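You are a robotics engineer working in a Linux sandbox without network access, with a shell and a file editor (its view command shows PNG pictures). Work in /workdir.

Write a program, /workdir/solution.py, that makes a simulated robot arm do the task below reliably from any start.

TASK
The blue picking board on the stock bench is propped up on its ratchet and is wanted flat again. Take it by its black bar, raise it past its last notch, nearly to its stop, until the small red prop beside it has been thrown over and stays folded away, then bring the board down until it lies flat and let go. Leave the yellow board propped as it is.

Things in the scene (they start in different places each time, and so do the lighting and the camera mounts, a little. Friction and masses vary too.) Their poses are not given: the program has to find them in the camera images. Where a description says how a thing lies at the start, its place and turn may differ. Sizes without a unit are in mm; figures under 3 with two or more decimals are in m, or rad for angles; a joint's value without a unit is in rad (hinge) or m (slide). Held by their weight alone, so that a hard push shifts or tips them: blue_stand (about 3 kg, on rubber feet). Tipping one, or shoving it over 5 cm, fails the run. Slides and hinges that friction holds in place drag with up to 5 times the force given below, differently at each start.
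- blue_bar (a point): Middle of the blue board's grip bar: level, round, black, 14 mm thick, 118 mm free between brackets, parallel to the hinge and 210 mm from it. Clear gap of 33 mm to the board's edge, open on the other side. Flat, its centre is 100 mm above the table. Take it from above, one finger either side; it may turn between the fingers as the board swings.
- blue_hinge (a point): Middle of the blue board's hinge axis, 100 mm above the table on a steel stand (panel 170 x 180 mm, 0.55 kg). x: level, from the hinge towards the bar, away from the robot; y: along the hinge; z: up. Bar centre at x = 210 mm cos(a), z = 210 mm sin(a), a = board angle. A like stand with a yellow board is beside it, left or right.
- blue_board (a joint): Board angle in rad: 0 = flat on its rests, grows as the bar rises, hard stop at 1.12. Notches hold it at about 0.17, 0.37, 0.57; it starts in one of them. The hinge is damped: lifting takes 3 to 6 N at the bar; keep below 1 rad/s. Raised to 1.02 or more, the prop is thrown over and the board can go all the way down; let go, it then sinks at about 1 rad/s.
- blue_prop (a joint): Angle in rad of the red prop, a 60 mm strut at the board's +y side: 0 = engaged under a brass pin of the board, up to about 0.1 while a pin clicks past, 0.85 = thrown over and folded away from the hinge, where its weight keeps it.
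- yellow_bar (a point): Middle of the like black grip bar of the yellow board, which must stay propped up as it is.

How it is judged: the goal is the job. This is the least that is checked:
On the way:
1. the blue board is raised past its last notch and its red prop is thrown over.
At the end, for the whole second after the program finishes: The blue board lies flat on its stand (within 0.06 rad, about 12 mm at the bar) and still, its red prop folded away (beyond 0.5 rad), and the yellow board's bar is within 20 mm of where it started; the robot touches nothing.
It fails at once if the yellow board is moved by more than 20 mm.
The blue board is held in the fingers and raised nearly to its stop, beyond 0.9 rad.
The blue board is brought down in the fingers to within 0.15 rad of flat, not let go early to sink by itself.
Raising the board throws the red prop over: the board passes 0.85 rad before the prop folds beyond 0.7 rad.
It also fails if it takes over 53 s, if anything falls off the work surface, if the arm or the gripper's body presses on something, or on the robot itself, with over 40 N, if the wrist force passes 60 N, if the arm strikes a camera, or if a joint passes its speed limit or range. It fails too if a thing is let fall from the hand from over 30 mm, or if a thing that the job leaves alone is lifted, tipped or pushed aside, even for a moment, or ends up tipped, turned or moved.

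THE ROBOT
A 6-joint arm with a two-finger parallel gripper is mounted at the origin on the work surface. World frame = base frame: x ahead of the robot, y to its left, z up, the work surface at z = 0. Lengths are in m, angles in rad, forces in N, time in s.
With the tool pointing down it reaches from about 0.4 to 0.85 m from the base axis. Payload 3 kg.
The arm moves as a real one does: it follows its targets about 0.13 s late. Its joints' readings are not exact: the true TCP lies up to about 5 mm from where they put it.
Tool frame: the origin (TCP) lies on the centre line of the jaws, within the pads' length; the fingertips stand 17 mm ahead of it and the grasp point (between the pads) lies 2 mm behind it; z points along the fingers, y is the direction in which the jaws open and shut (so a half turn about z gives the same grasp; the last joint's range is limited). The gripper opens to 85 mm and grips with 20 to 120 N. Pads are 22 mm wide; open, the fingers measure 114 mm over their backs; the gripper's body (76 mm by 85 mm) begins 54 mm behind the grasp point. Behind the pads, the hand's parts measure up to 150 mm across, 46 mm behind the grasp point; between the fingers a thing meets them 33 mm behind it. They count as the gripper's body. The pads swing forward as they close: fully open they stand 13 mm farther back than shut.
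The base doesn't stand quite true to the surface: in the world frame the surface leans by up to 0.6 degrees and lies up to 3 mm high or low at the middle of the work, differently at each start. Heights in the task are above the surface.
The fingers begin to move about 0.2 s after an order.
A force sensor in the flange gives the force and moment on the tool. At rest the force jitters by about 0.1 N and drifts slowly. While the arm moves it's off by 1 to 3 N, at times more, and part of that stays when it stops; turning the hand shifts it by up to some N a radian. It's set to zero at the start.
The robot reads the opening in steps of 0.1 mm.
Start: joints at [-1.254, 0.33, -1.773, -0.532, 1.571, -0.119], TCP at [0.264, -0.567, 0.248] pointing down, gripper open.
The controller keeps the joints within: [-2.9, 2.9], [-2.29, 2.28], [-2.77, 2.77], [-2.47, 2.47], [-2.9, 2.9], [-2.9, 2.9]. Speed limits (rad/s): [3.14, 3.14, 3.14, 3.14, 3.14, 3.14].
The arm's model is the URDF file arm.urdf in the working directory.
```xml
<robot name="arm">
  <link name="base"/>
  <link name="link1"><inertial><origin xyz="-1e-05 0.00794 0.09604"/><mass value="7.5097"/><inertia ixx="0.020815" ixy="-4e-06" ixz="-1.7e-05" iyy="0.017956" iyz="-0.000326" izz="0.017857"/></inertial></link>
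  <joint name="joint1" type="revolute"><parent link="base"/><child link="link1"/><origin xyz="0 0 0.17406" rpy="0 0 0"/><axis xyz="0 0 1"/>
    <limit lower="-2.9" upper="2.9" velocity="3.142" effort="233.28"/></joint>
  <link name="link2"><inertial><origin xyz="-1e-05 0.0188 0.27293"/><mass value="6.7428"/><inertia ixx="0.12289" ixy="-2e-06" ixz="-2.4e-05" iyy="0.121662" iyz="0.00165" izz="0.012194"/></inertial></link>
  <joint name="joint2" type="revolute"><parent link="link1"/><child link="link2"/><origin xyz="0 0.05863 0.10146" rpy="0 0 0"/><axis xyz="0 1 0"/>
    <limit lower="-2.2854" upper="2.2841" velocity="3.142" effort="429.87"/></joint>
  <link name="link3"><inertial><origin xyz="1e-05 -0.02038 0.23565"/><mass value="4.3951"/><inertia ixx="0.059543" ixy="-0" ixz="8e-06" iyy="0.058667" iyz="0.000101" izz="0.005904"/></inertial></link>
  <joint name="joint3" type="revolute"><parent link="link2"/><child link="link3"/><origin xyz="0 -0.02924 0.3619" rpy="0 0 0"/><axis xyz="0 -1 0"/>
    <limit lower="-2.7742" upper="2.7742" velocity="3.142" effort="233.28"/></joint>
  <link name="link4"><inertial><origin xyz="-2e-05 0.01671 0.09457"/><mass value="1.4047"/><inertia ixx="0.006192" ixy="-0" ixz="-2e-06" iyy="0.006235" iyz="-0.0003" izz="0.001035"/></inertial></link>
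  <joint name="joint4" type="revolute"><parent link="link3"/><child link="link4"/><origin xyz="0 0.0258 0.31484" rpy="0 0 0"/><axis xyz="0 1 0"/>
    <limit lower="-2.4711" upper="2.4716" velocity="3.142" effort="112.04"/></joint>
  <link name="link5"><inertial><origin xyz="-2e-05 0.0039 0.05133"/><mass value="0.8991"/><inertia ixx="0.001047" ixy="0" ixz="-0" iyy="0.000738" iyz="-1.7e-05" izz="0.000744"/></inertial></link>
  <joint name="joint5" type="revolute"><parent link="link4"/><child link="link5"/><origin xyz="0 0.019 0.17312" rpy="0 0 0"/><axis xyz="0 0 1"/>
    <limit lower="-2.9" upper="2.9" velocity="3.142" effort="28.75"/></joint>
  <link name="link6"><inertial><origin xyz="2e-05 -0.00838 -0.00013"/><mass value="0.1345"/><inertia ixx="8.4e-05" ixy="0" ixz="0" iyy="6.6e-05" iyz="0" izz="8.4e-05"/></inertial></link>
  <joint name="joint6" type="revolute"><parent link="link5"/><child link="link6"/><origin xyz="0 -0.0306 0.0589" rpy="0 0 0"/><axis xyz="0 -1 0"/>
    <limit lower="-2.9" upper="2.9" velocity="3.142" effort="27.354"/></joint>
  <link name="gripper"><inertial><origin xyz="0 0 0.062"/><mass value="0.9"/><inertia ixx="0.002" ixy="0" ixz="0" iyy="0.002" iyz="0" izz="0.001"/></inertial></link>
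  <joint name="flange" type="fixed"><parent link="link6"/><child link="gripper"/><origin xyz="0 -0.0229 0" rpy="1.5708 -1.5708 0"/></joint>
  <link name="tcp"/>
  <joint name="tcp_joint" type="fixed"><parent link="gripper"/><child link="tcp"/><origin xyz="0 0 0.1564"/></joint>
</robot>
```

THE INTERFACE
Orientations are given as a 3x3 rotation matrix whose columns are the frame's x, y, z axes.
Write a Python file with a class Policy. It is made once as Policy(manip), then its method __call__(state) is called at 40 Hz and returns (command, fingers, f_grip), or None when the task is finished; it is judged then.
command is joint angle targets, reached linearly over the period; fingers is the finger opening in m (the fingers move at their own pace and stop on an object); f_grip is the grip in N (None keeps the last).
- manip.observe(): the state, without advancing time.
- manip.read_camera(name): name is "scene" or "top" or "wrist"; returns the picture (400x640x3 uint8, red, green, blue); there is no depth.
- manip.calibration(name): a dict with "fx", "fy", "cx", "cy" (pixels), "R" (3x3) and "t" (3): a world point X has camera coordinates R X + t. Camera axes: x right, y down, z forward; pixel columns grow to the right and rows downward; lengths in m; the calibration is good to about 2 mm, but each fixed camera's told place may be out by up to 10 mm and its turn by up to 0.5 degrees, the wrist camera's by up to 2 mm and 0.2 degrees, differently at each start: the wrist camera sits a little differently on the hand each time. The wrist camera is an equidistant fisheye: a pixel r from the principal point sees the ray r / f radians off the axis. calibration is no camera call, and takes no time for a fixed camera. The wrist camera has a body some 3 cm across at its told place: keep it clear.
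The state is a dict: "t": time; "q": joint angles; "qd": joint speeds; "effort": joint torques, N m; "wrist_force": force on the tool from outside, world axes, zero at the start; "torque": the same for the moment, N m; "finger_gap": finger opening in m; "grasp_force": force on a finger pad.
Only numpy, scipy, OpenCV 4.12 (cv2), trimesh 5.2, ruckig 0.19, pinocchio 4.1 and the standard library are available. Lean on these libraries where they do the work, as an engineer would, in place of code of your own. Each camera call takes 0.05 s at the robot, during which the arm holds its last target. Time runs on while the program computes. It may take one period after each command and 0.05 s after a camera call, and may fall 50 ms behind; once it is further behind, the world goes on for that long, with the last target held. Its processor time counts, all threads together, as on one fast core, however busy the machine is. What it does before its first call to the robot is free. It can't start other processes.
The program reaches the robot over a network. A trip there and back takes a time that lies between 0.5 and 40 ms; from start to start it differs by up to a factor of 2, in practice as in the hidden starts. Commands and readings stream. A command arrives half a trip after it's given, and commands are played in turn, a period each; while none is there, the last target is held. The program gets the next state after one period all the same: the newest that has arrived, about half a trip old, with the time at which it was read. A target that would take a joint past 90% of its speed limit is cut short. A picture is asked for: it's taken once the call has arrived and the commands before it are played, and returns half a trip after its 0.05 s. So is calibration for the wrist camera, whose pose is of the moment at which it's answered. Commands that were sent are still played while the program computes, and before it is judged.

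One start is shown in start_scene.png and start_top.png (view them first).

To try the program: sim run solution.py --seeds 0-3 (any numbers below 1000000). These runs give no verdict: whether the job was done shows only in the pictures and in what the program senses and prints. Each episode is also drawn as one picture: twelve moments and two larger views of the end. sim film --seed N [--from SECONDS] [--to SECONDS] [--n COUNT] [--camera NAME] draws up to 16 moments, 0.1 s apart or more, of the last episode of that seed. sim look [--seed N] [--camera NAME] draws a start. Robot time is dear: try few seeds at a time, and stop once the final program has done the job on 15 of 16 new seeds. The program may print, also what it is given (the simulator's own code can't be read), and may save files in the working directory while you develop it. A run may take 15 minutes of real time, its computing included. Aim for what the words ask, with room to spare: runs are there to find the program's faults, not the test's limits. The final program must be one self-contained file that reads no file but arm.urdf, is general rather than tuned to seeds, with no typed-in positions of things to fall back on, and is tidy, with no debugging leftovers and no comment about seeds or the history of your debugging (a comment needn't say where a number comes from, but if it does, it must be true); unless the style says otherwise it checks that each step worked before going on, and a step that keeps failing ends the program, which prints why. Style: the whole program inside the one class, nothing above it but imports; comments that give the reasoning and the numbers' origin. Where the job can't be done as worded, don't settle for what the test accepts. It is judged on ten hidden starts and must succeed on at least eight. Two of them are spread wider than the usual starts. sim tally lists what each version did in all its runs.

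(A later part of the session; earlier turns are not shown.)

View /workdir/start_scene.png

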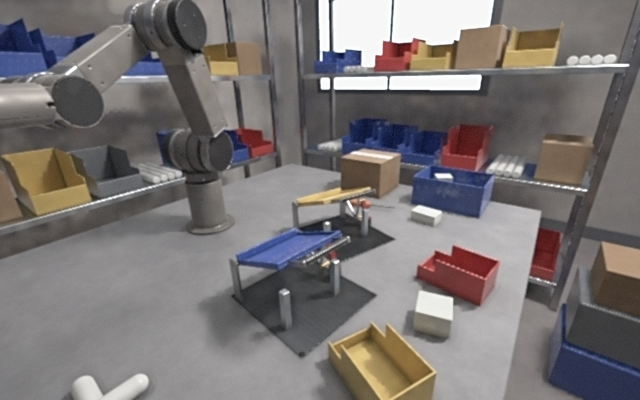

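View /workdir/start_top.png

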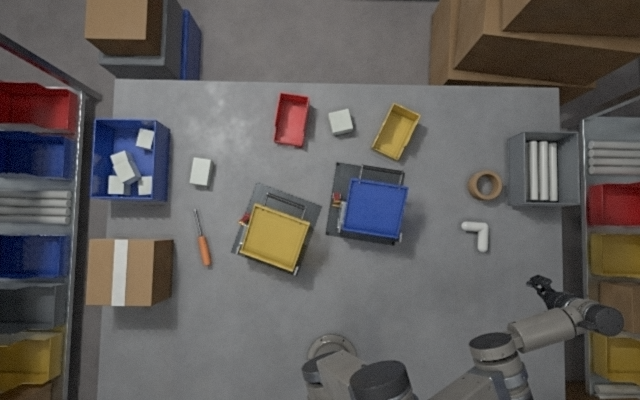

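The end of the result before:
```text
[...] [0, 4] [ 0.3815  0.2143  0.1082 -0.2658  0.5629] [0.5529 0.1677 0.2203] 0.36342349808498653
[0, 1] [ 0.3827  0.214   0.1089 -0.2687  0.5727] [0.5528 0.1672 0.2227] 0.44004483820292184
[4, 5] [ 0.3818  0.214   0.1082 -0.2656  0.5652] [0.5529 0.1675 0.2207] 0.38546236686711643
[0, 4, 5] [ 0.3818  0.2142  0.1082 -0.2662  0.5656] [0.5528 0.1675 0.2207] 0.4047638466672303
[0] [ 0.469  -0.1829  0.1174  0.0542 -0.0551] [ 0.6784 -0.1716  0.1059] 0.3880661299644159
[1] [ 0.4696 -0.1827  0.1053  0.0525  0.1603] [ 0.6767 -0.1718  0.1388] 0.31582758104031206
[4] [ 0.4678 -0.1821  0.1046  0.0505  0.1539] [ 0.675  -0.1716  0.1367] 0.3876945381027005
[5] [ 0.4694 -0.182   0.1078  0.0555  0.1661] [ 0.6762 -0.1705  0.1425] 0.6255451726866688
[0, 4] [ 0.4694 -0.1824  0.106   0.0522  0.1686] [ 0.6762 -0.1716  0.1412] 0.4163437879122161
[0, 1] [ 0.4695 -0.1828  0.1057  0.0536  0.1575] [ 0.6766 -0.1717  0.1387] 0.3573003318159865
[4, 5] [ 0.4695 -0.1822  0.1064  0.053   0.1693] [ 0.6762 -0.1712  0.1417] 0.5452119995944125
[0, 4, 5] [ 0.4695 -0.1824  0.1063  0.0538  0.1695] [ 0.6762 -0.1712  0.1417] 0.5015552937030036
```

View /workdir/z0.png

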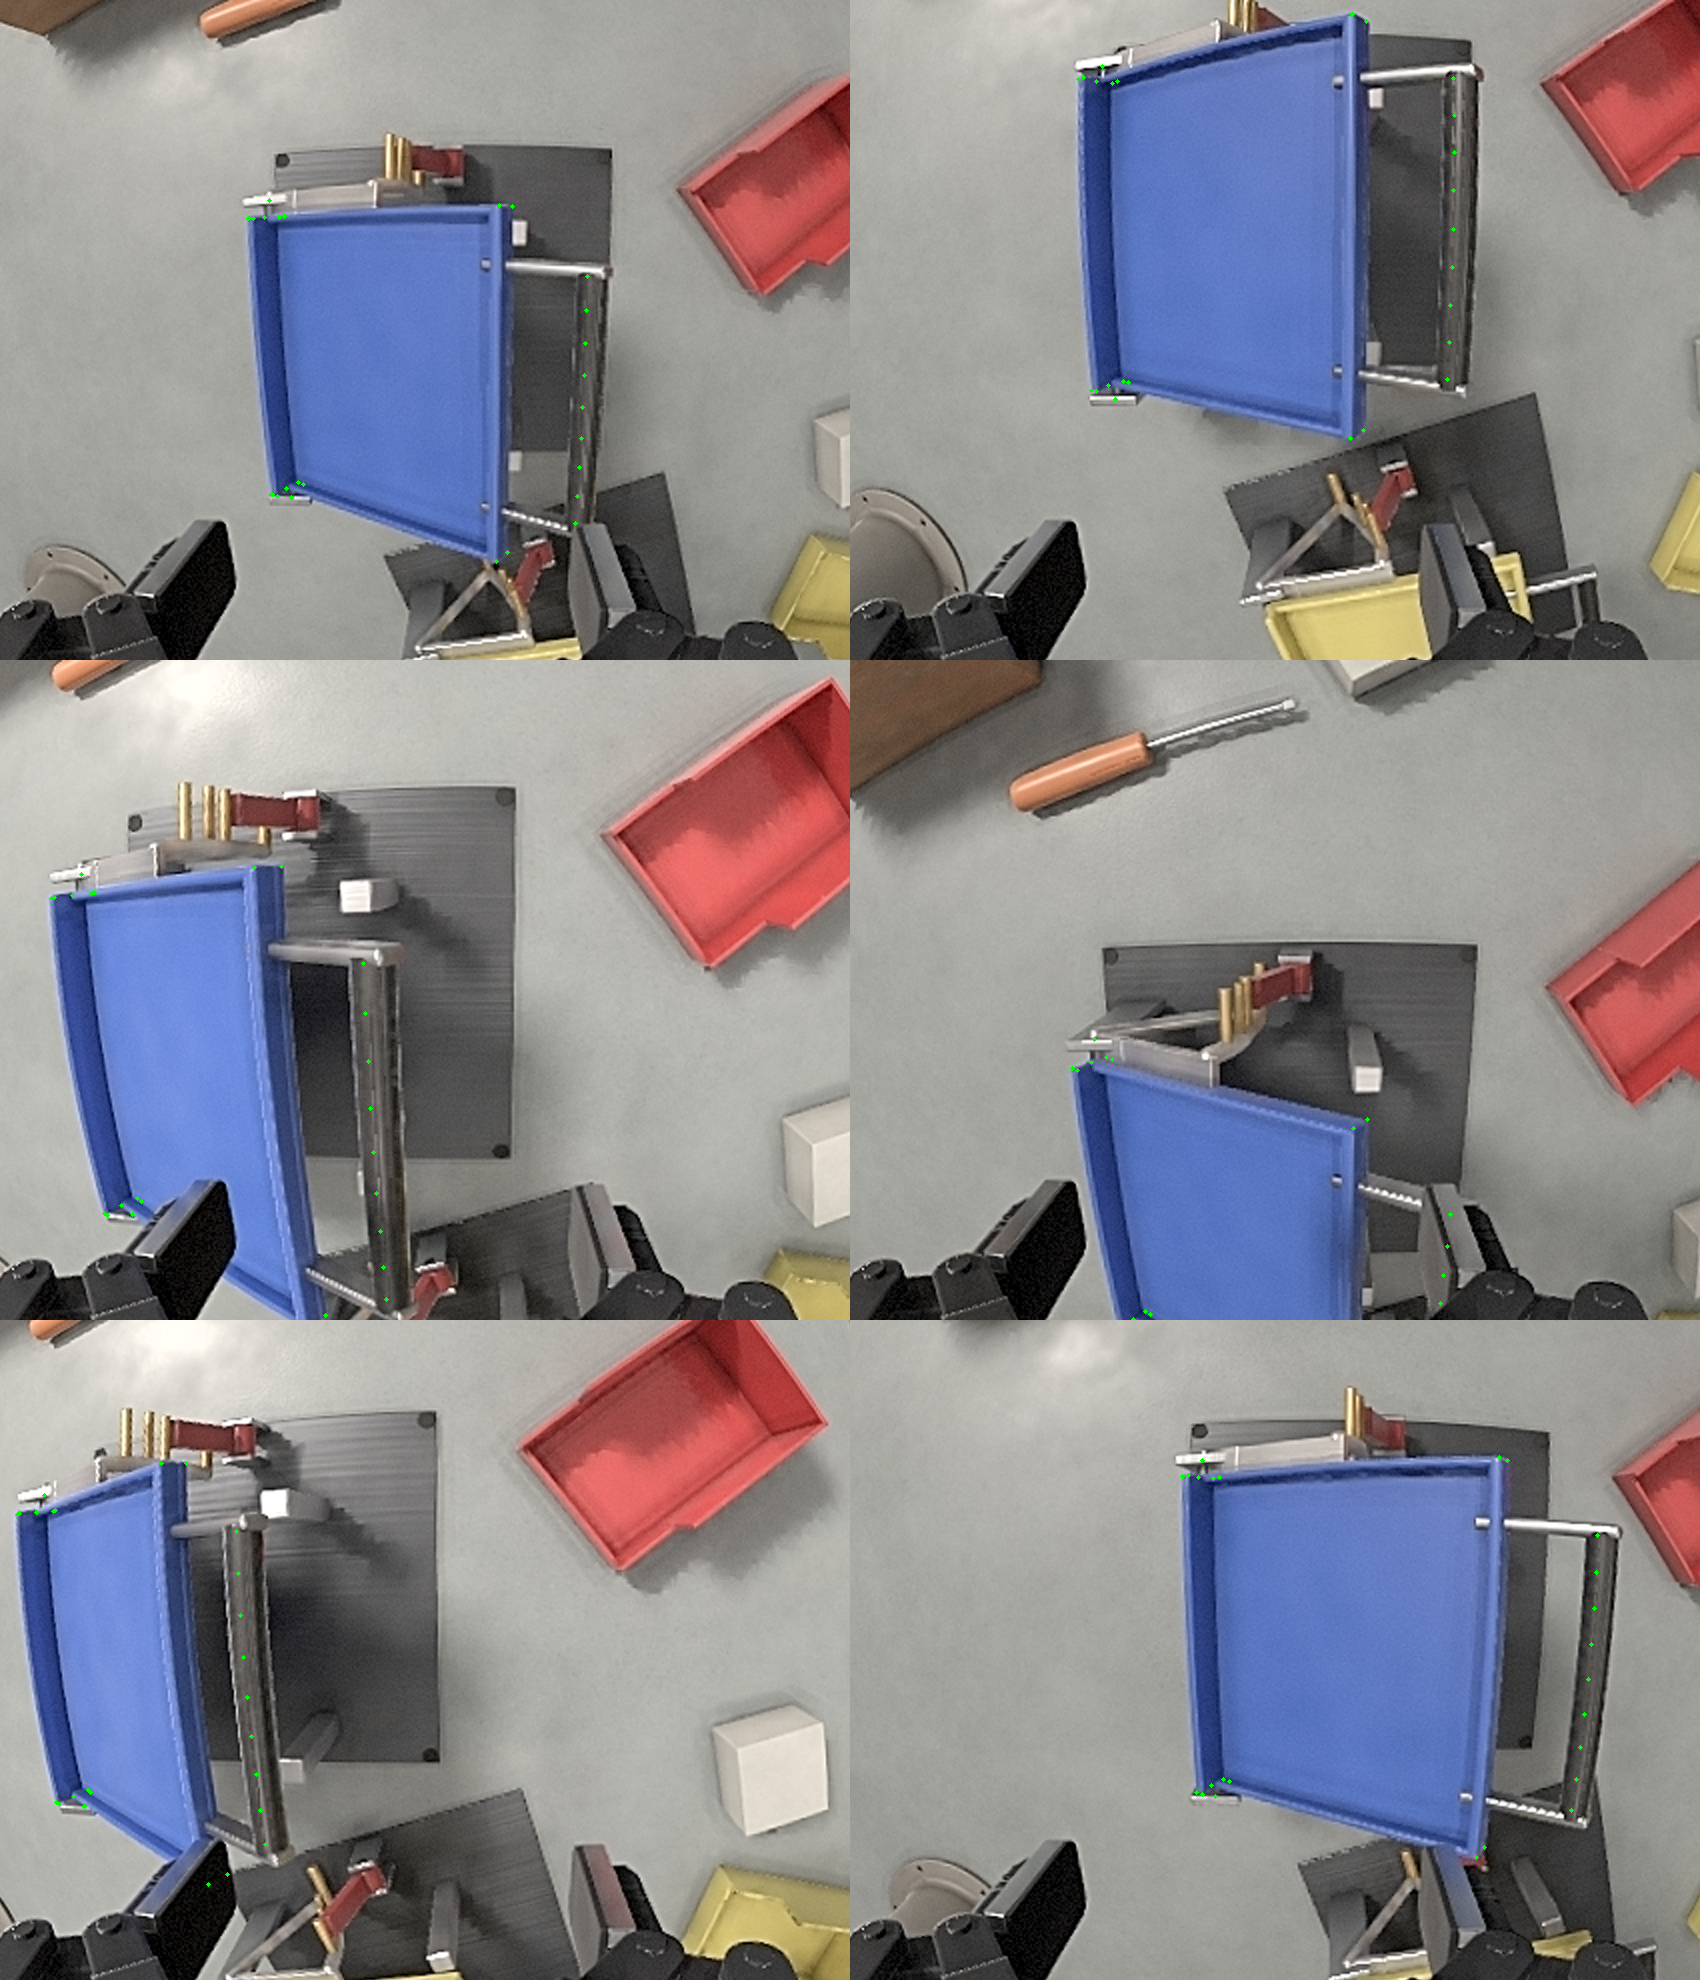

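```bash
cd /workdir; cat >> fit2.py <<'E'
pk={0:[(592,280),(581,500)],1:[(611,75),(603,385)],2:[(374,305),(388,635)],4:[(243,210),(268,525)],5:[(752,215),(725,490)]}
p=r.x[:5];Rb=Ro.from_euler('ZY',[p[3],-p[4]]).as_matrix();A=[];b=[]
for j,U in pk.items():
    c=O[0][2+j][2];d=rays((np.array(U)+[150,0]-.5)/2,c,1)@c['R']@Rb;o=(-c['R'].T@c['t']-p[:3])@Rb
    for e in d:
        n=np.array([e[2],-e[0]]);n/=np.linalg.norm(n);A.append(n);b.append(n@o[[0,2]])
x=np.linalg.lstsq(A,b)[0];print('bar',x,np.array(A)@x-b)
# prop pivot
pk={0:(455,163),2:(307,153),3:(452,315),4:(244,118)};A=0;b=0
for j,U in pk.items():
    c=O[0][2+j][2];Rz=Ro.from_euler('z',p[3]).as_matrix();d=(rays((np.array([U])+[150,0]-.5)/2,c,1)@c['R']@Rz)[0];o=(-c['R'].T@c['t']-p[:3])@Rz
    N=np.eye(3)-np.outer(d,d);A=A+N;b=b+N@o
print('pivot',np.linalg.solve(A,b))
E
python fit2.py | tail -3
```

View /workdir/z1.png

```text
bar [ 0.2121 -0.0007] [-0.0002 -0.0002  0.0007  0.0003  0.0011 -0.0011  0.0007 -0.0008 -0.0003
 -0.0003]
pivot [ 0.1138  0.1241 -0.0596]
```

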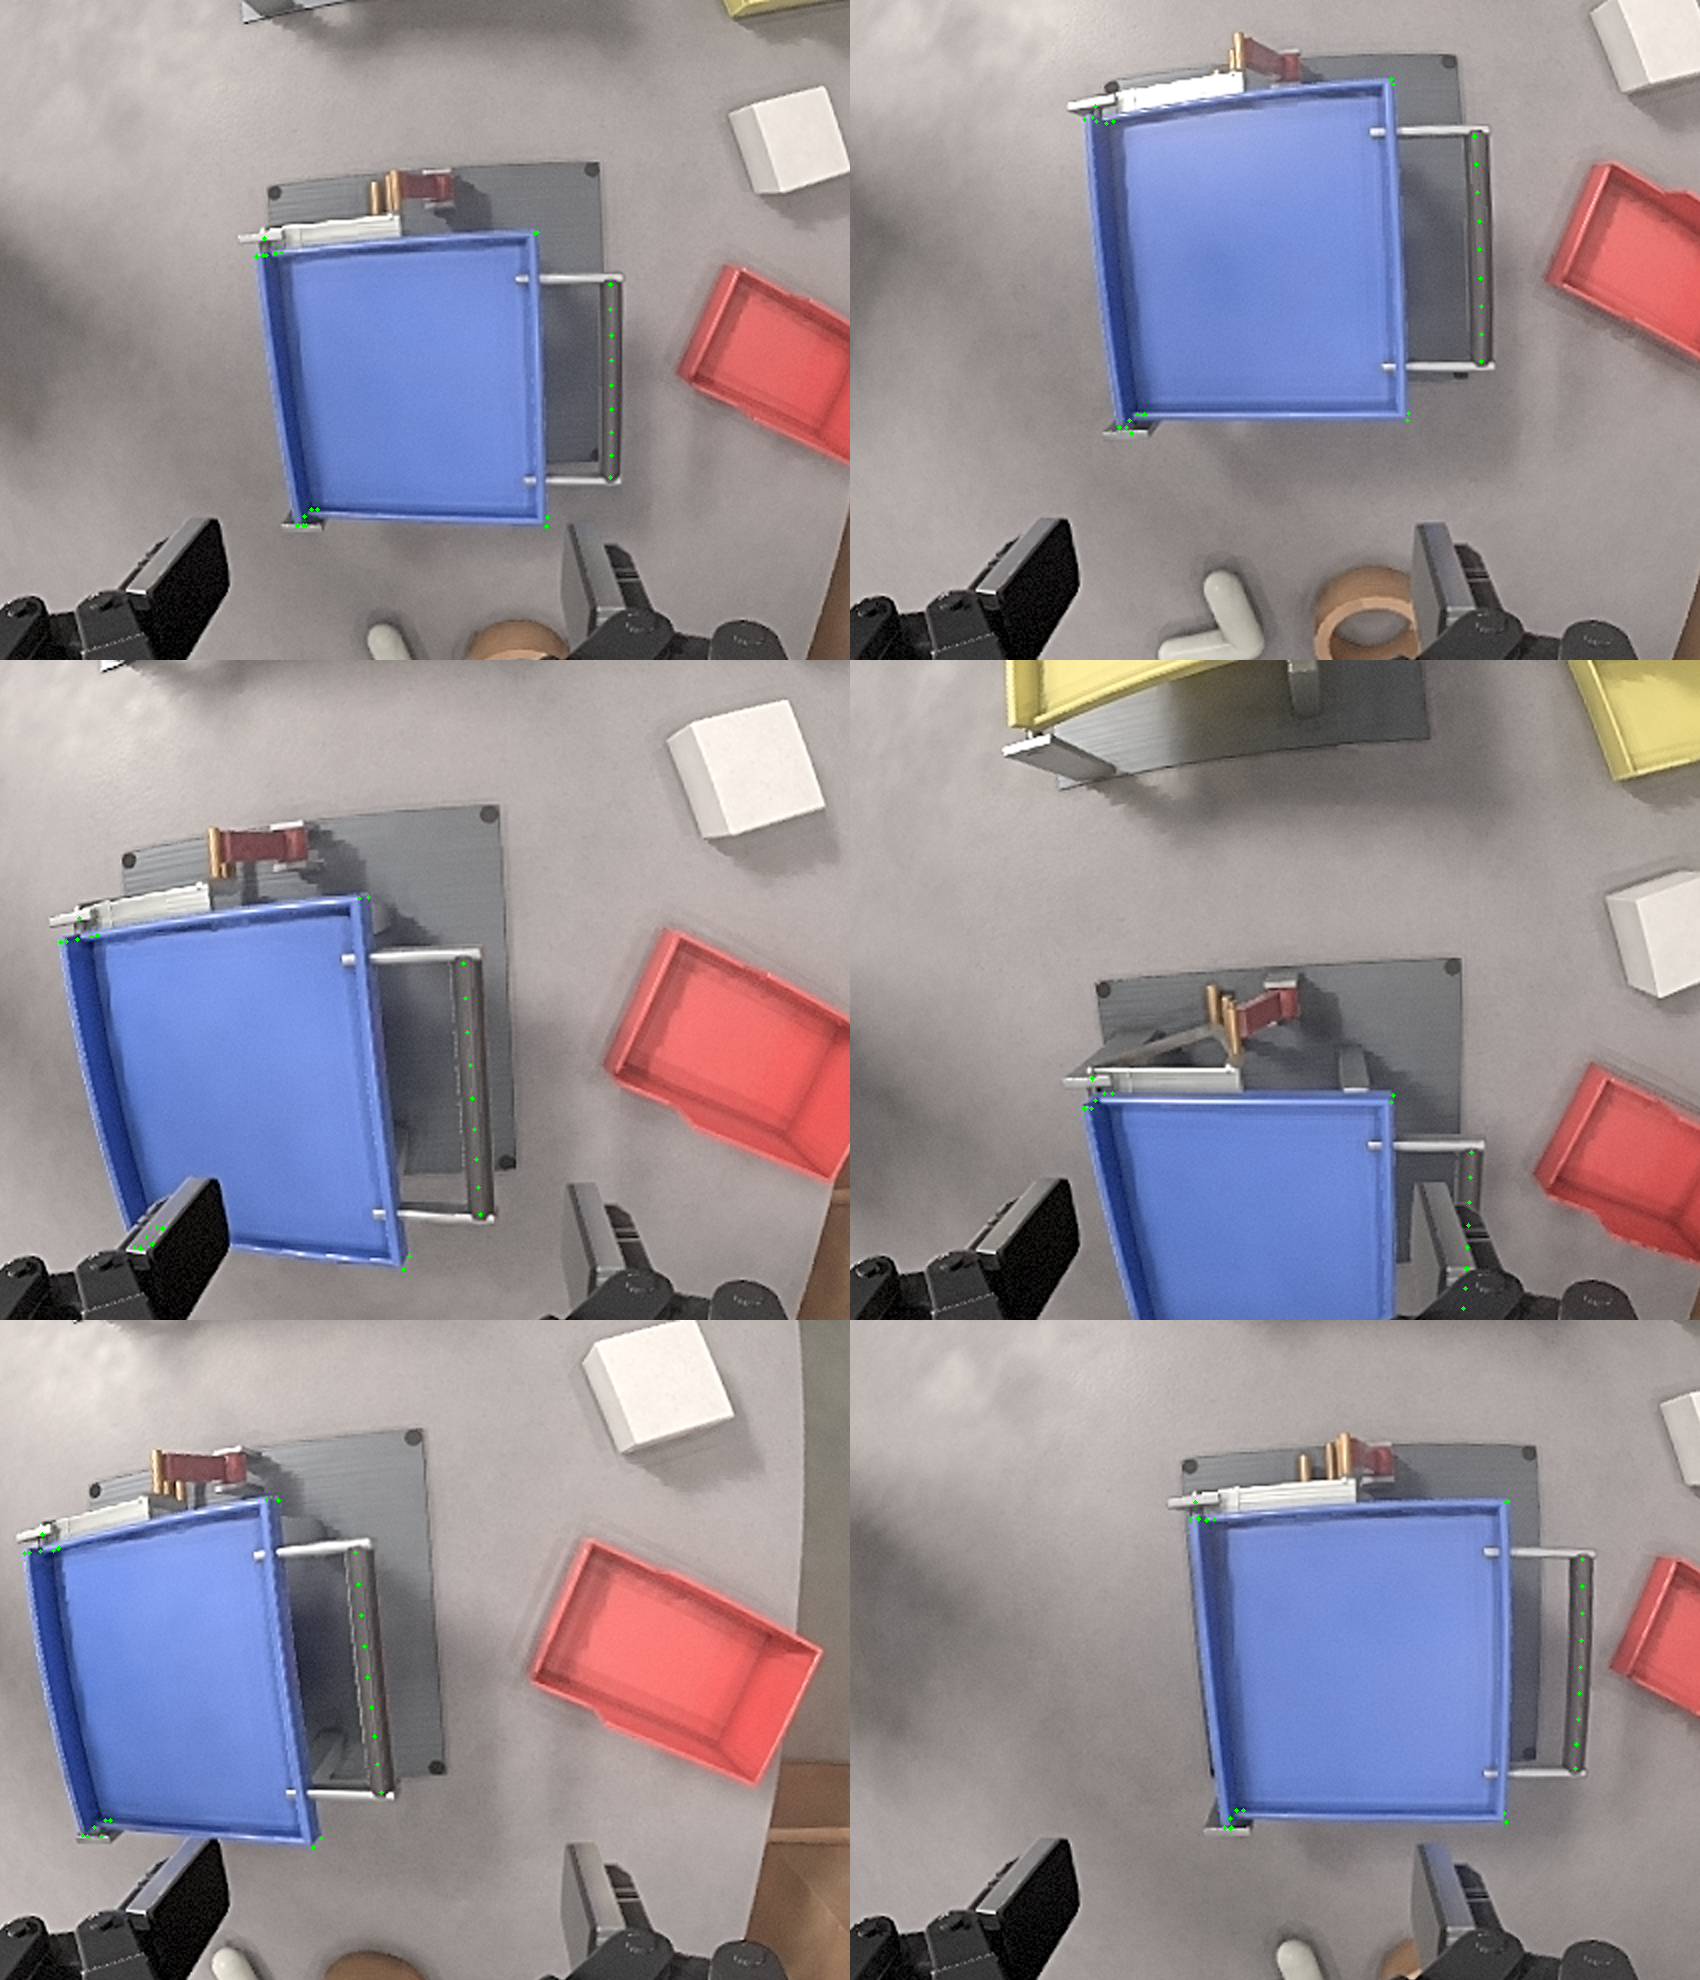

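```bash
cd /workdir; cat > solution.py <<'E'
import itertools

import cv2
import numpy as np
import pinocchio as pin
from ruckig import InputParameter, Ruckig, Trajectory
from scipy.optimize import least_squares
from scipy.spatial.transform import Rotation


class Policy:
    """Lay the blue picking board flat.

    The top camera finds the board and three wrist views fix its hinge and angle. The hand,
    pointing down throughout, takes the bar, swings it up until the prop is seen folded, lowers
    it until the rests are felt, lets go, and looks at the result.

    Each step is a generator of commands. A board pose is (hinge x, y, z, yaw, board angle);
    the "stand frame" is the task's hinge frame.
    """

    class Failure(Exception):
        """A step did not work; the message says why."""

    DT = 1 / 40
    TRIES = 3

    # From the task description.
    HINGE_HEIGHT = 0.100
    BAR_RADIUS = 0.210
    BAR_THICKNESS = 0.014
    NOTCHES = (0.17, 0.37, 0.57)
    TOP_ANGLE = 1.07       # midway between throwing the prop (1.02) and the stop (1.12)
    GRASP_DEPTH = 0.002    # the grasp point lies this far behind the TCP
    OPEN = 0.085

    # Measured from wrist pictures: the blue tray and the taller lip along its hinge, as
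    # (x, y, z) ranges in the board's frame, and the prop's pivot in the stand frame.
    BOXES = (((0.003, 0.169), (-0.089, 0.089), (-0.0035, 0.008)),
             ((0.003, 0.008), (-0.089, 0.089), (-0.0035, 0.0205)))
    PROP_PIVOT = np.array([0.113, 0.124, -0.060])
    FINGER_ROW = 250       # the open fingers cover the wrist picture from about row 258 down

    # TCP places in the stand frame from which the whole tray shows above the fingers. They lie
    # 0.18 m apart for depth, and the fingertips pass 0.1 m over a bar in the highest notch.
    VIEWS = ((0.04, -0.04, 0.25), (0.13, -0.01, 0.27), (0.22, -0.03, 0.24))
    TRAVEL_HEIGHT = 0.36

    # A finger is 14.5 mm thick, so this opening centres it in the 33 mm gap: 9 mm either side.
    SLOT_OPENING = 0.032
    GRIP = 25.0            # ample for a 6 N lift, light enough for the bar to turn in the pads

    # The stand is held only by its weight, so the hand gives way to forces that do not turn
    # the board. The gain is low because the arm is stiff and answers about 0.2 s late.
    GIVE = 0.0004          # m/s per N
    SWING_SPEED = 0.28     # rad/s, far below the 1 rad/s allowed
    BLOCKED = 12.0         # N, twice the most that lifting should take

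    def __init__(self, manip):
        self.manip = manip
        self.model = pin.buildModelFromUrdf("arm.urdf")
        self.data = self.model.createData()
        self.tcp = self.model.getFrameId("tcp")
        self.corners = [np.array(list(itertools.product(*box))) for box in self.BOXES]
        self.state = None
        self.q = None              # last joint target
        self.opening = self.OPEN   # last finger order
        self.pose = None           # current belief of the board pose
        self.tare = np.zeros(3)
        self.steps = self.run()

    def __call__(self, state):
        self.state = state
        try:
            return next(self.steps, None)
        except self.Failure as failure:
            print(f"Stopped at {state['t']:.1f} s: {failure}")
            return None

    # ---------------------------------------------------------------- the job

    def run(self):
        self.q = np.array(self.state["q"])
        yield from self.retry(self.find_board)
        yield from self.retry(self.measure_board)
        yield from self.retry(self.take_bar)
        yield from self.retry(self.throw_prop_and_lower)
        yield from self.let_go()
        yield from self.retry(self.check_result)
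        print("Done: the blue board lies flat and its prop is folded away.")

    def retry(self, step):
        """Run a step until it works; a step that fails leaves the hand fit to try again."""
        for attempt in range(1, self.TRIES + 1):
            try:
                return (yield from step())
            except self.Failure as failure:
                print(f"{step.__name__}, try {attempt}: {failure}")
                yield from self.hold(0.2)
        raise self.Failure(f"{step.__name__} failed {self.TRIES} times")

    def find_board(self):
        """Rough pose from the top camera: the blue patch whose outline fits the tray best."""
        image, camera = self.look("top")
        fits = []
        for outline in self.blue_outlines(image):
            rays = self.rays(outline, camera)
            # 0.14 m is about the height of the tray's middle in the middle notch.
            points = self.meet_level(rays, camera, 0.14)[:, :2]
            centre, size, degrees = cv2.minAreaRect(points.astype(np.float32))
            if min(size) < 0.10 or max(size) > 0.24 or np.hypot(*centre) > 0.9:
                continue           # not the tray's size, or out of reach
            # The bar is on the side away from the robot, which settles the quarter turn.
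            yaw = np.radians((degrees + 45) % 90 - 45)
            hinge = centre - 0.08 * np.array([np.cos(yaw), np.sin(yaw)])
            guess = np.r_[hinge, self.HINGE_HEIGHT, yaw, self.NOTCHES[1]]
            fits.append(self.fit([(rays, camera)], guess, free=[0, 1, 3, 4]))
        pose, misfit = min(fits, key=lambda fit: fit[1], default=(None, np.inf))
        if misfit > 1.5:
            raise self.Failure("no blue board shows in the top camera")
        self.pose = pose
        yield from self.move_line(np.r_[self.position()[:2], self.TRAVEL_HEIGHT])

    def measure_board(self):
        """Exact pose from the wrist camera, which shares the joint readings' errors with the hand."""
        views = []
        for place in self.VIEWS:
            yield from self.move_joints(self.from_stand(place))
            yield from self.hold(0.35)
            views.append(self.tray_view(*self.look("wrist")))
        pose, misfit = self.fit(views, self.pose, free=[0, 1, 2, 3, 4])
        notch = min(self.NOTCHES, key=lambda angle: abs(angle - pose[4]))
        if misfit > 1.5 or abs(pose[4] - notch) > 0.06 or abs(pose[2] - self.HINGE_HEIGHT) > 0.02:
            raise self.Failure(f"the views show no propped board (misfit {misfit:.1f} px, "
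                               f"pose {np.round(pose, 3)})")
        self.pose = pose

    def take_bar(self):
        """Come down astride the bar and close slowly, letting the bar centre the hand."""
        self.opening = self.SLOT_OPENING
        above = self.grasp_position() + [0, 0, 0.045]
        yield from self.move_line(above)
        yield from self.zero_force()
        try:
            yield from self.move_line(self.grasp_position(), speed=0.04, max_force=7.0)
            yield from self.zero_force()
            for opening in np.r_[np.linspace(0.024, 0.010, 48), np.zeros(24)]:
                self.opening = opening
                self.pose[:3] += self.GIVE * self.DT * self.force()
                yield self.command(self.grasp_position())
            self.check_hold()
        except self.Failure:
            yield from self.let_go()
            self.opening = self.OPEN
            yield from self.measure_board()
            raise

    def throw_prop_and_lower(self):
        """Raise the board nearly to its stop, see the prop folded, and set the board down."""
        yield from self.swing(self.TOP_ANGLE, self.SWING_SPEED, self.BLOCKED)
        if self.pose[4] < 1.0:
            raise self.Failure(f"the board would not rise past {self.pose[4]:.2f} rad")
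        yield from self.hold(0.5)
        if not self.prop_folded(*self.look("wrist")):
            # Creep on, at most until the stop is felt. Whether the board then passes its
            # notches on the way down is the final test of the prop.
            yield from self.swing(1.12, 0.04, 8.0)
            yield from self.hold(0.3)
        # Going down, the board's weight (about 3 N) hangs on the hand until something carries it.
        if not (yield from self.swing(0.04, self.SWING_SPEED, 6.0)):
            if self.pose[4] > 0.08:
                raise self.Failure(f"the board caught at {self.pose[4]:.2f} rad on the way down")
        elif (yield from self.swing(-0.06, 0.03, 3.0)):
            raise self.Failure("the board's rests were not felt")

    def let_go(self):
        """Open no wider than the gap beside the bar allows, then leave straight up."""
        self.opening = self.SLOT_OPENING
        yield from self.hold(0.7)
        yield from self.move_line(self.position() + [0, 0, 0.07], speed=0.12)

    def check_result(self):
        """Look at the released board from two places, and at its prop."""
        self.opening = self.OPEN
        views, folded = [], False
        for place in (self.VIEWS[2], self.VIEWS[1]):
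            yield from self.move_line(self.from_stand(place))
            yield from self.hold(0.35)
            image, camera = self.look("wrist")
            views.append(self.tray_view(image, camera))
            folded |= self.prop_folded(image, camera)
        pose, misfit = self.fit(views, self.pose, free=[0, 1, 2, 3, 4])
        if misfit > 1.5 or abs(pose[4]) > 0.06:
            raise self.Failure(f"the board is not seen flat ({pose[4]:.2f} rad, misfit {misfit:.1f} px)")
        if not folded:
            raise self.Failure("the prop is not seen folded")

    # ---------------------------------------------------------------- moving the board

    def swing(self, goal, speed, max_force):
        """Turn the held board to an angle. False if it resisted with over max_force first."""
        sense = np.sign(goal - self.pose[4])
        for (angle,) in self.profile([self.pose[4]], [goal], speed, 0.5):
            self.check_hold()
            force = self.force()
            tangent = self.board_axes(self.pose)[:, 2]
            along = force @ tangent
            if -sense * along > max_force:
                return False
            if np.linalg.norm(force) > 2 * self.BLOCKED:
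                raise self.Failure("the bar binds")
            # Force across the swing means that the believed hinge is off: shift it that way.
            self.pose[:3] += self.GIVE * self.DT * (force - along * tangent)
            self.pose[4] = angle
            yield self.command(self.grasp_position())
        return True

    def check_hold(self):
        gap = self.state["finger_gap"]
        if abs(gap - self.BAR_THICKNESS) > 0.005:
            raise self.Failure(f"the bar is not in the fingers (gap {gap * 1000:.1f} mm)")

    def force(self):
        return np.asarray(self.state["wrist_force"]) - self.tare

    def zero_force(self):
        """Come to rest and take the sensor's offset, which every move changes."""
        yield from self.hold(0.3)
        readings = []
        for command in self.hold(0.15):
            readings.append(self.state["wrist_force"])
            yield command
        self.tare = np.mean(readings, axis=0)

    # ---------------------------------------------------------------- geometry

    @staticmethod
    def board_axes(pose):
        return Rotation.from_euler("ZY", [pose[3], -pose[4]]).as_matrix()

    def stand_axes(self):
        return Rotation.from_euler("z", self.pose[3]).as_matrix()

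    def from_stand(self, point):
        return self.pose[:3] + self.stand_axes() @ point

    def grasp_position(self):
        bar = self.pose[:3] + self.BAR_RADIUS * self.board_axes(self.pose)[:, 0]
        return bar - [0, 0, self.GRASP_DEPTH]

    def hand_axes(self):
        """Pointing down, jaws across the bar, the wrist camera on the prop's side."""
        return self.stand_axes() @ np.array([[0, 1, 0], [1, 0, 0], [0, 0, -1.0]])

    # ---------------------------------------------------------------- moving the arm

    def placement(self, q):
        pin.framesForwardKinematics(self.model, self.data, q)
        return self.data.oMf[self.tcp].copy()

    def position(self):
        return self.placement(self.q).translation.copy()

    def solve(self, position, axes):
        """Joint angles for a TCP pose, by damped Newton steps from the last target."""
        q = self.q.copy()
        for _ in range(100):
            now = self.placement(q)
            error = np.r_[position - now.translation, pin.log3(axes @ now.rotation.T)]
            if np.linalg.norm(error) < 1e-6:
                if np.all(q > self.model.lowerPositionLimit + 0.05) and \
                        np.all(q < self.model.upperPositionLimit - 0.05):
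                    return q
                break
            jacobian = pin.computeFrameJacobian(self.model, self.data, q, self.tcp,
                                                pin.LOCAL_WORLD_ALIGNED)
            step = jacobian.T @ np.linalg.solve(jacobian @ jacobian.T + 1e-5 * np.eye(6), error)
            q += step * min(1.0, 0.3 / np.abs(step).max())
        raise self.Failure(f"{np.round(position, 3)} is out of reach")

    def profile(self, start, goal, speed, acceleration):
        """A smooth rest-to-rest move, one point per period."""
        n = len(start)
        request, path = InputParameter(n), Trajectory(n)
        request.current_position, request.target_position = list(start), list(goal)
        request.max_velocity = [speed] * n
        request.max_acceleration = [acceleration] * n
        request.max_jerk = [8 * acceleration] * n
        Ruckig(n).calculate(request, path)
        for t in np.arange(self.DT, path.duration + self.DT, self.DT):
            yield np.array(path.at_time(min(t, path.duration))[0])

    def command(self, position=None, axes=None):
        if position is not None:
            self.q = self.solve(position, self.hand_axes() if axes is None else axes)
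        return self.q.copy(), self.opening, self.GRIP

    def hold(self, seconds):
        for _ in range(round(seconds / self.DT)):
            yield self.command()

    def move_joints(self, position):
        for self.q in self.profile(self.q, self.solve(position, self.hand_axes()), 1.2, 2.5):
            yield self.command()

    def move_line(self, goal, speed=0.25, max_force=np.inf):
        """Move the TCP straight, keeping the hand's turn."""
        start = self.placement(self.q)
        shift = goal - start.translation
        length = max(np.linalg.norm(shift), 1e-6)
        for (distance,) in self.profile([0.0], [length], speed, 0.6):
            if np.linalg.norm(self.force()) > max_force:
                raise self.Failure("the fingers met something on the way")
            yield self.command(start.translation + shift * distance / length, start.rotation)

    # ---------------------------------------------------------------- seeing

    def look(self, name):
        image = self.manip.read_camera(name)
        camera = dict(self.manip.calibration(name), fisheye=name == "wrist")
        camera["origin"] = -camera["R"].T @ camera["t"]
        return image, camera

    @staticmethod
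    def rays(pixels, camera):
        """Unit rays through pixels, in world axes."""
        xy = (pixels - [camera["cx"], camera["cy"]]) / [camera["fx"], camera["fy"]]
        radius = np.maximum(np.linalg.norm(xy, axis=1, keepdims=True), 1e-9)
        angle = radius if camera["fisheye"] else np.arctan(radius)
        return np.hstack([xy * np.sin(angle) / radius, np.cos(angle)]) @ camera["R"]

    @staticmethod
    def meet_level(rays, camera, height):
        return camera["origin"] + rays * (height - camera["origin"][2]) / rays[:, 2:]

    @staticmethod
    def blue_outlines(image):
        mask = cv2.inRange(cv2.cvtColor(image, cv2.COLOR_RGB2HSV), (100, 80, 40), (130, 255, 255))
        mask = cv2.morphologyEx(mask, cv2.MORPH_OPEN, np.ones((3, 3), np.uint8))
        contours, _ = cv2.findContours(mask, cv2.RETR_EXTERNAL, cv2.CHAIN_APPROX_NONE)
        return [c[:, 0] for c in contours if cv2.contourArea(c) > 1000]

    def tray_view(self, image, camera):
        """Rays along the outline of the blue patch that lies where the tray is expected."""
        middle = self.pose[:3] + 0.085 * self.board_axes(self.pose)[:, 0]
        for outline in self.blue_outlines(image):
            # Where the fingers or the picture's top edge cut the patch, the outline is not the tray's.
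            outline = outline[(outline[:, 1] > 0) & (outline[:, 1] < self.FINGER_ROW)]
            if len(outline) > 200:
                centre = self.rays(outline.mean(axis=0, keepdims=True), camera)
                if np.linalg.norm(self.meet_level(centre, camera, middle[2]) - middle) < 0.07:
                    return self.rays(outline[::2], camera), camera
        raise self.Failure("the wrist camera does not see the blue board")

    def outline_errors(self, pose, views):
        """How many pixels each outline ray passes outside the tray's silhouette."""
        axes, errors = self.board_axes(pose), []
        for rays, camera in views:
            outside = []
            for corners in self.corners:
                points = (corners @ axes.T + pose[:3] - camera["origin"]) @ camera["R"].T
                flat = (points[:, :2] / points[:, 2:]).astype(np.float32)
                hull = points[cv2.convexHull(flat, returnPoints=False)[:, 0]]
                normals = np.cross(np.roll(hull, -1, axis=0), hull) @ camera["R"]
                outside.append((rays @ normals.T / np.linalg.norm(normals, axis=1)).max(axis=1))
            # An outline pixel's centre lies half a pixel inside the true edge.
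            errors.append(np.min(outside, axis=0) * camera["fx"] + 0.5)
        return np.concatenate(errors)

    def fit(self, views, guess, free):
        """The pose that best explains the outlines, and its median misfit in pixels."""
        pose = guess.copy()

        def errors(values):
            pose[free] = values
            return self.outline_errors(pose, views)

        result = least_squares(errors, guess[free], loss="soft_l1", f_scale=0.5, ftol=1e-4,
                               x_scale=np.array([1, 1, 1, 10, 10])[free] * 0.01, max_nfev=40)
        return pose, np.median(np.abs(errors(result.x)))

    def prop_folded(self, image, camera):
        """Engaged, the red strut leans from its pivot towards the hinge; folded, away from it."""
        hsv = cv2.cvtColor(image, cv2.COLOR_RGB2HSV)
        red = cv2.inRange(hsv, (0, 100, 35), (7, 255, 255)) | cv2.inRange(hsv, (170, 100, 35), (180, 255, 255))
        rays = self.rays(np.argwhere(red)[:, ::-1], camera)
        counts = []
        # Red pixels seen within 8 mm of a point 45 mm up the strut, for either lean.
        for lean in (-0.45, 0.40):
            spot = self.from_stand(self.PROP_PIVOT + 0.045 * np.array([np.sin(lean), 0, np.cos(lean)]))
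            miss = np.linalg.norm(np.cross(rays, spot - camera["origin"]), axis=1)
            counts.append(np.count_nonzero(miss < 0.008))
        engaged, folded = counts
        return bool(folded > 20 + 2 * engaged)
E
cat > devtail.py <<'E'

import pickle, time
Base=Policy
class Policy(Base):
    def __init__(s,m):
        np.set_printoptions(precision=4,suppress=True,linewidth=150)
        super().__init__(m);s.log=[];s.ims=[];s.name=None
    def look(s,n):
        r=super().look(n);s.ims.append((n,*r,None if s.pose is None else s.pose.copy(),np.array(s.state['q'])));return r
    def fit(s,v,g,free):
        t=time.process_time();r=super().fit(v,g,free);print('fit %.1f'%s.state['t'],r[0],'%.2f px %.2fs'%(r[1],time.process_time()-t))
        if len(v)==3 and not s.name:s.name='%.3f_%.3f'%tuple(r[0][:2])
        return r
    def prop_folded(s,i,c):
        r=super().prop_folded(i,c);print('folded',r,end='; ');return r
    def swing(s,g,v,f):
        n=len(s.log);h=s.pose.copy();r=yield from super().swing(g,v,f)
        F=np.array([l[1:4] for l in s.log[n:]] or [[0,0,0]])
        print('swing t=%.1f'%s.state['t'],g,r,'a=%.3f'%s.pose[4],'dh',np.round((s.pose-h)[:3]*1e3,1),'F(r,y,t) min',F.min(0).round(1),'max',F.max(0).round(1));return r
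    def __call__(s,st):
        r=super().__call__(st)
        if s.pose is not None:
            s.log.append(np.r_[st['t'],s.force()@s.board_axes(s.pose),s.pose,st['finger_gap'],st['grasp_force'],s.placement(np.array(st['q'])).translation-s.position()])
        if r is None:print(s.name);pickle.dump((np.array(s.log),s.ims),open(f'd/r_{s.name}.pkl','wb'))
        return r
E
cat > plot.py <<'E'
import pickle,glob,os,sys,cv2,numpy as np
fs=sorted(glob.glob('d/r_*'),key=os.path.getmtime)[-int(sys.argv[1]):];rows=[]
for f in fs:
    L,ims=pickle.load(open(f,'rb'));im=np.full((300,1000,3),255,np.uint8)
    for y in range(-15,16,5):cv2.line(im,(0,150-y*9),(1000,150-y*9),(200,200,200))
    for t in range(0,40,5):cv2.line(im,(t*30,0),(t*30,300),(200,200,200))
    for v,c in[(L[:,1],(0,0,255)),(L[:,2],(0,160,0)),(L[:,3],(255,0,0)),(L[:,8]*10,(0,0,0)),(L[:,9]*-400,(200,0,200))]:
        cv2.polylines(im,[np.c_[L[:,0]*30,150-v*9].astype(np.int32)],False,c)
    cv2.putText(im,f,(5,15),0,.5,0)
    rows.append(cv2.hconcat([im]+[ims[i][1][:300,130:480,::-1].copy() for i in(min(4,len(ims)-1),-1)]))
cv2.imwrite('z.png',cv2.vconcat(rows))
E
cat solution.py devtail.py > dev.py; sim run dev.py --seeds 0-1; python plot.py 2
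```

View /workdir/z.png

```text
seed 0: ran (16.32 s)
  peaks (forces smoothed over 0.04 s; joint_speed as a share of its limit): {'wrist_N': 31.91, 'joint_speed': 0.38}
  printed:
    fit 0.0 [ 0.3858  0.2172  0.1    -0.2679  0.4414] 0.90 px 0.03s
    fit 5.7 [ 0.3832  0.2138  0.1082 -0.2685  0.5697] 0.39 px 0.09s
    swing t=13.3 1.07 True a=1.070 dh [-0.6 -0.4 -0.9] F(r,y,t) min [-13.7  -8.2  -5.1] max [15.8  9.9  1.9]
    folded True; throw_prop_and_lower, try 1: the bar binds
    throw_prop_and_lower, try 2: the bar binds
    throw_prop_and_lower, try 3: the bar binds
    Stopped at 15.0 s: throw_prop_and_lower failed 3 times
    0.383_0.214
seed 1: ran (26.9 s)
  peaks (forces smoothed over 0.04 s; joint_speed as a share of its limit): {'wrist_N': 24.28, 'joint_speed': 0.38}
  printed:
    fit 0.0 [ 0.4676 -0.1665  0.1     0.0714  0.3164] 0.81 px 0.03s
    fit 6.3 [ 0.4707 -0.182   0.1044  0.0546  0.1819] 0.49 px 0.10s
    swing t=15.4 1.07 True a=1.070 dh [2.8 0.5 3.9] F(r,y,t) min [-11.5  -9.3  -7.1] max [11.   9.2  8.8]
    folded True; swing t=20.4 0.04 True a=0.040 dh [-5.2  3.6  0.7] F(r,y,t) min [-13.9  -3.2  -4.3] max [19.4 14.8  2.1]
    swing t=20.9 -0.06 False a=0.028 dh [ 2.3 -0.8  0.1] F(r,y,t) min [10.3 -5.7 -1.8] max [12.9 -4.   1.6]
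    folded False; folded True; fit 25.5 [ 0.4719 -0.1811  0.1051  0.0598 -0.0015] 0.43 px 0.05s
    Done: the blue board lies flat and its prop is folded away.
    0.471_-0.182
seed 0 drawn, picture: /workdir/pics/film_5_0.png
seed 1 drawn, picture: /workdir/pics/film_5_1.png
2 run
```

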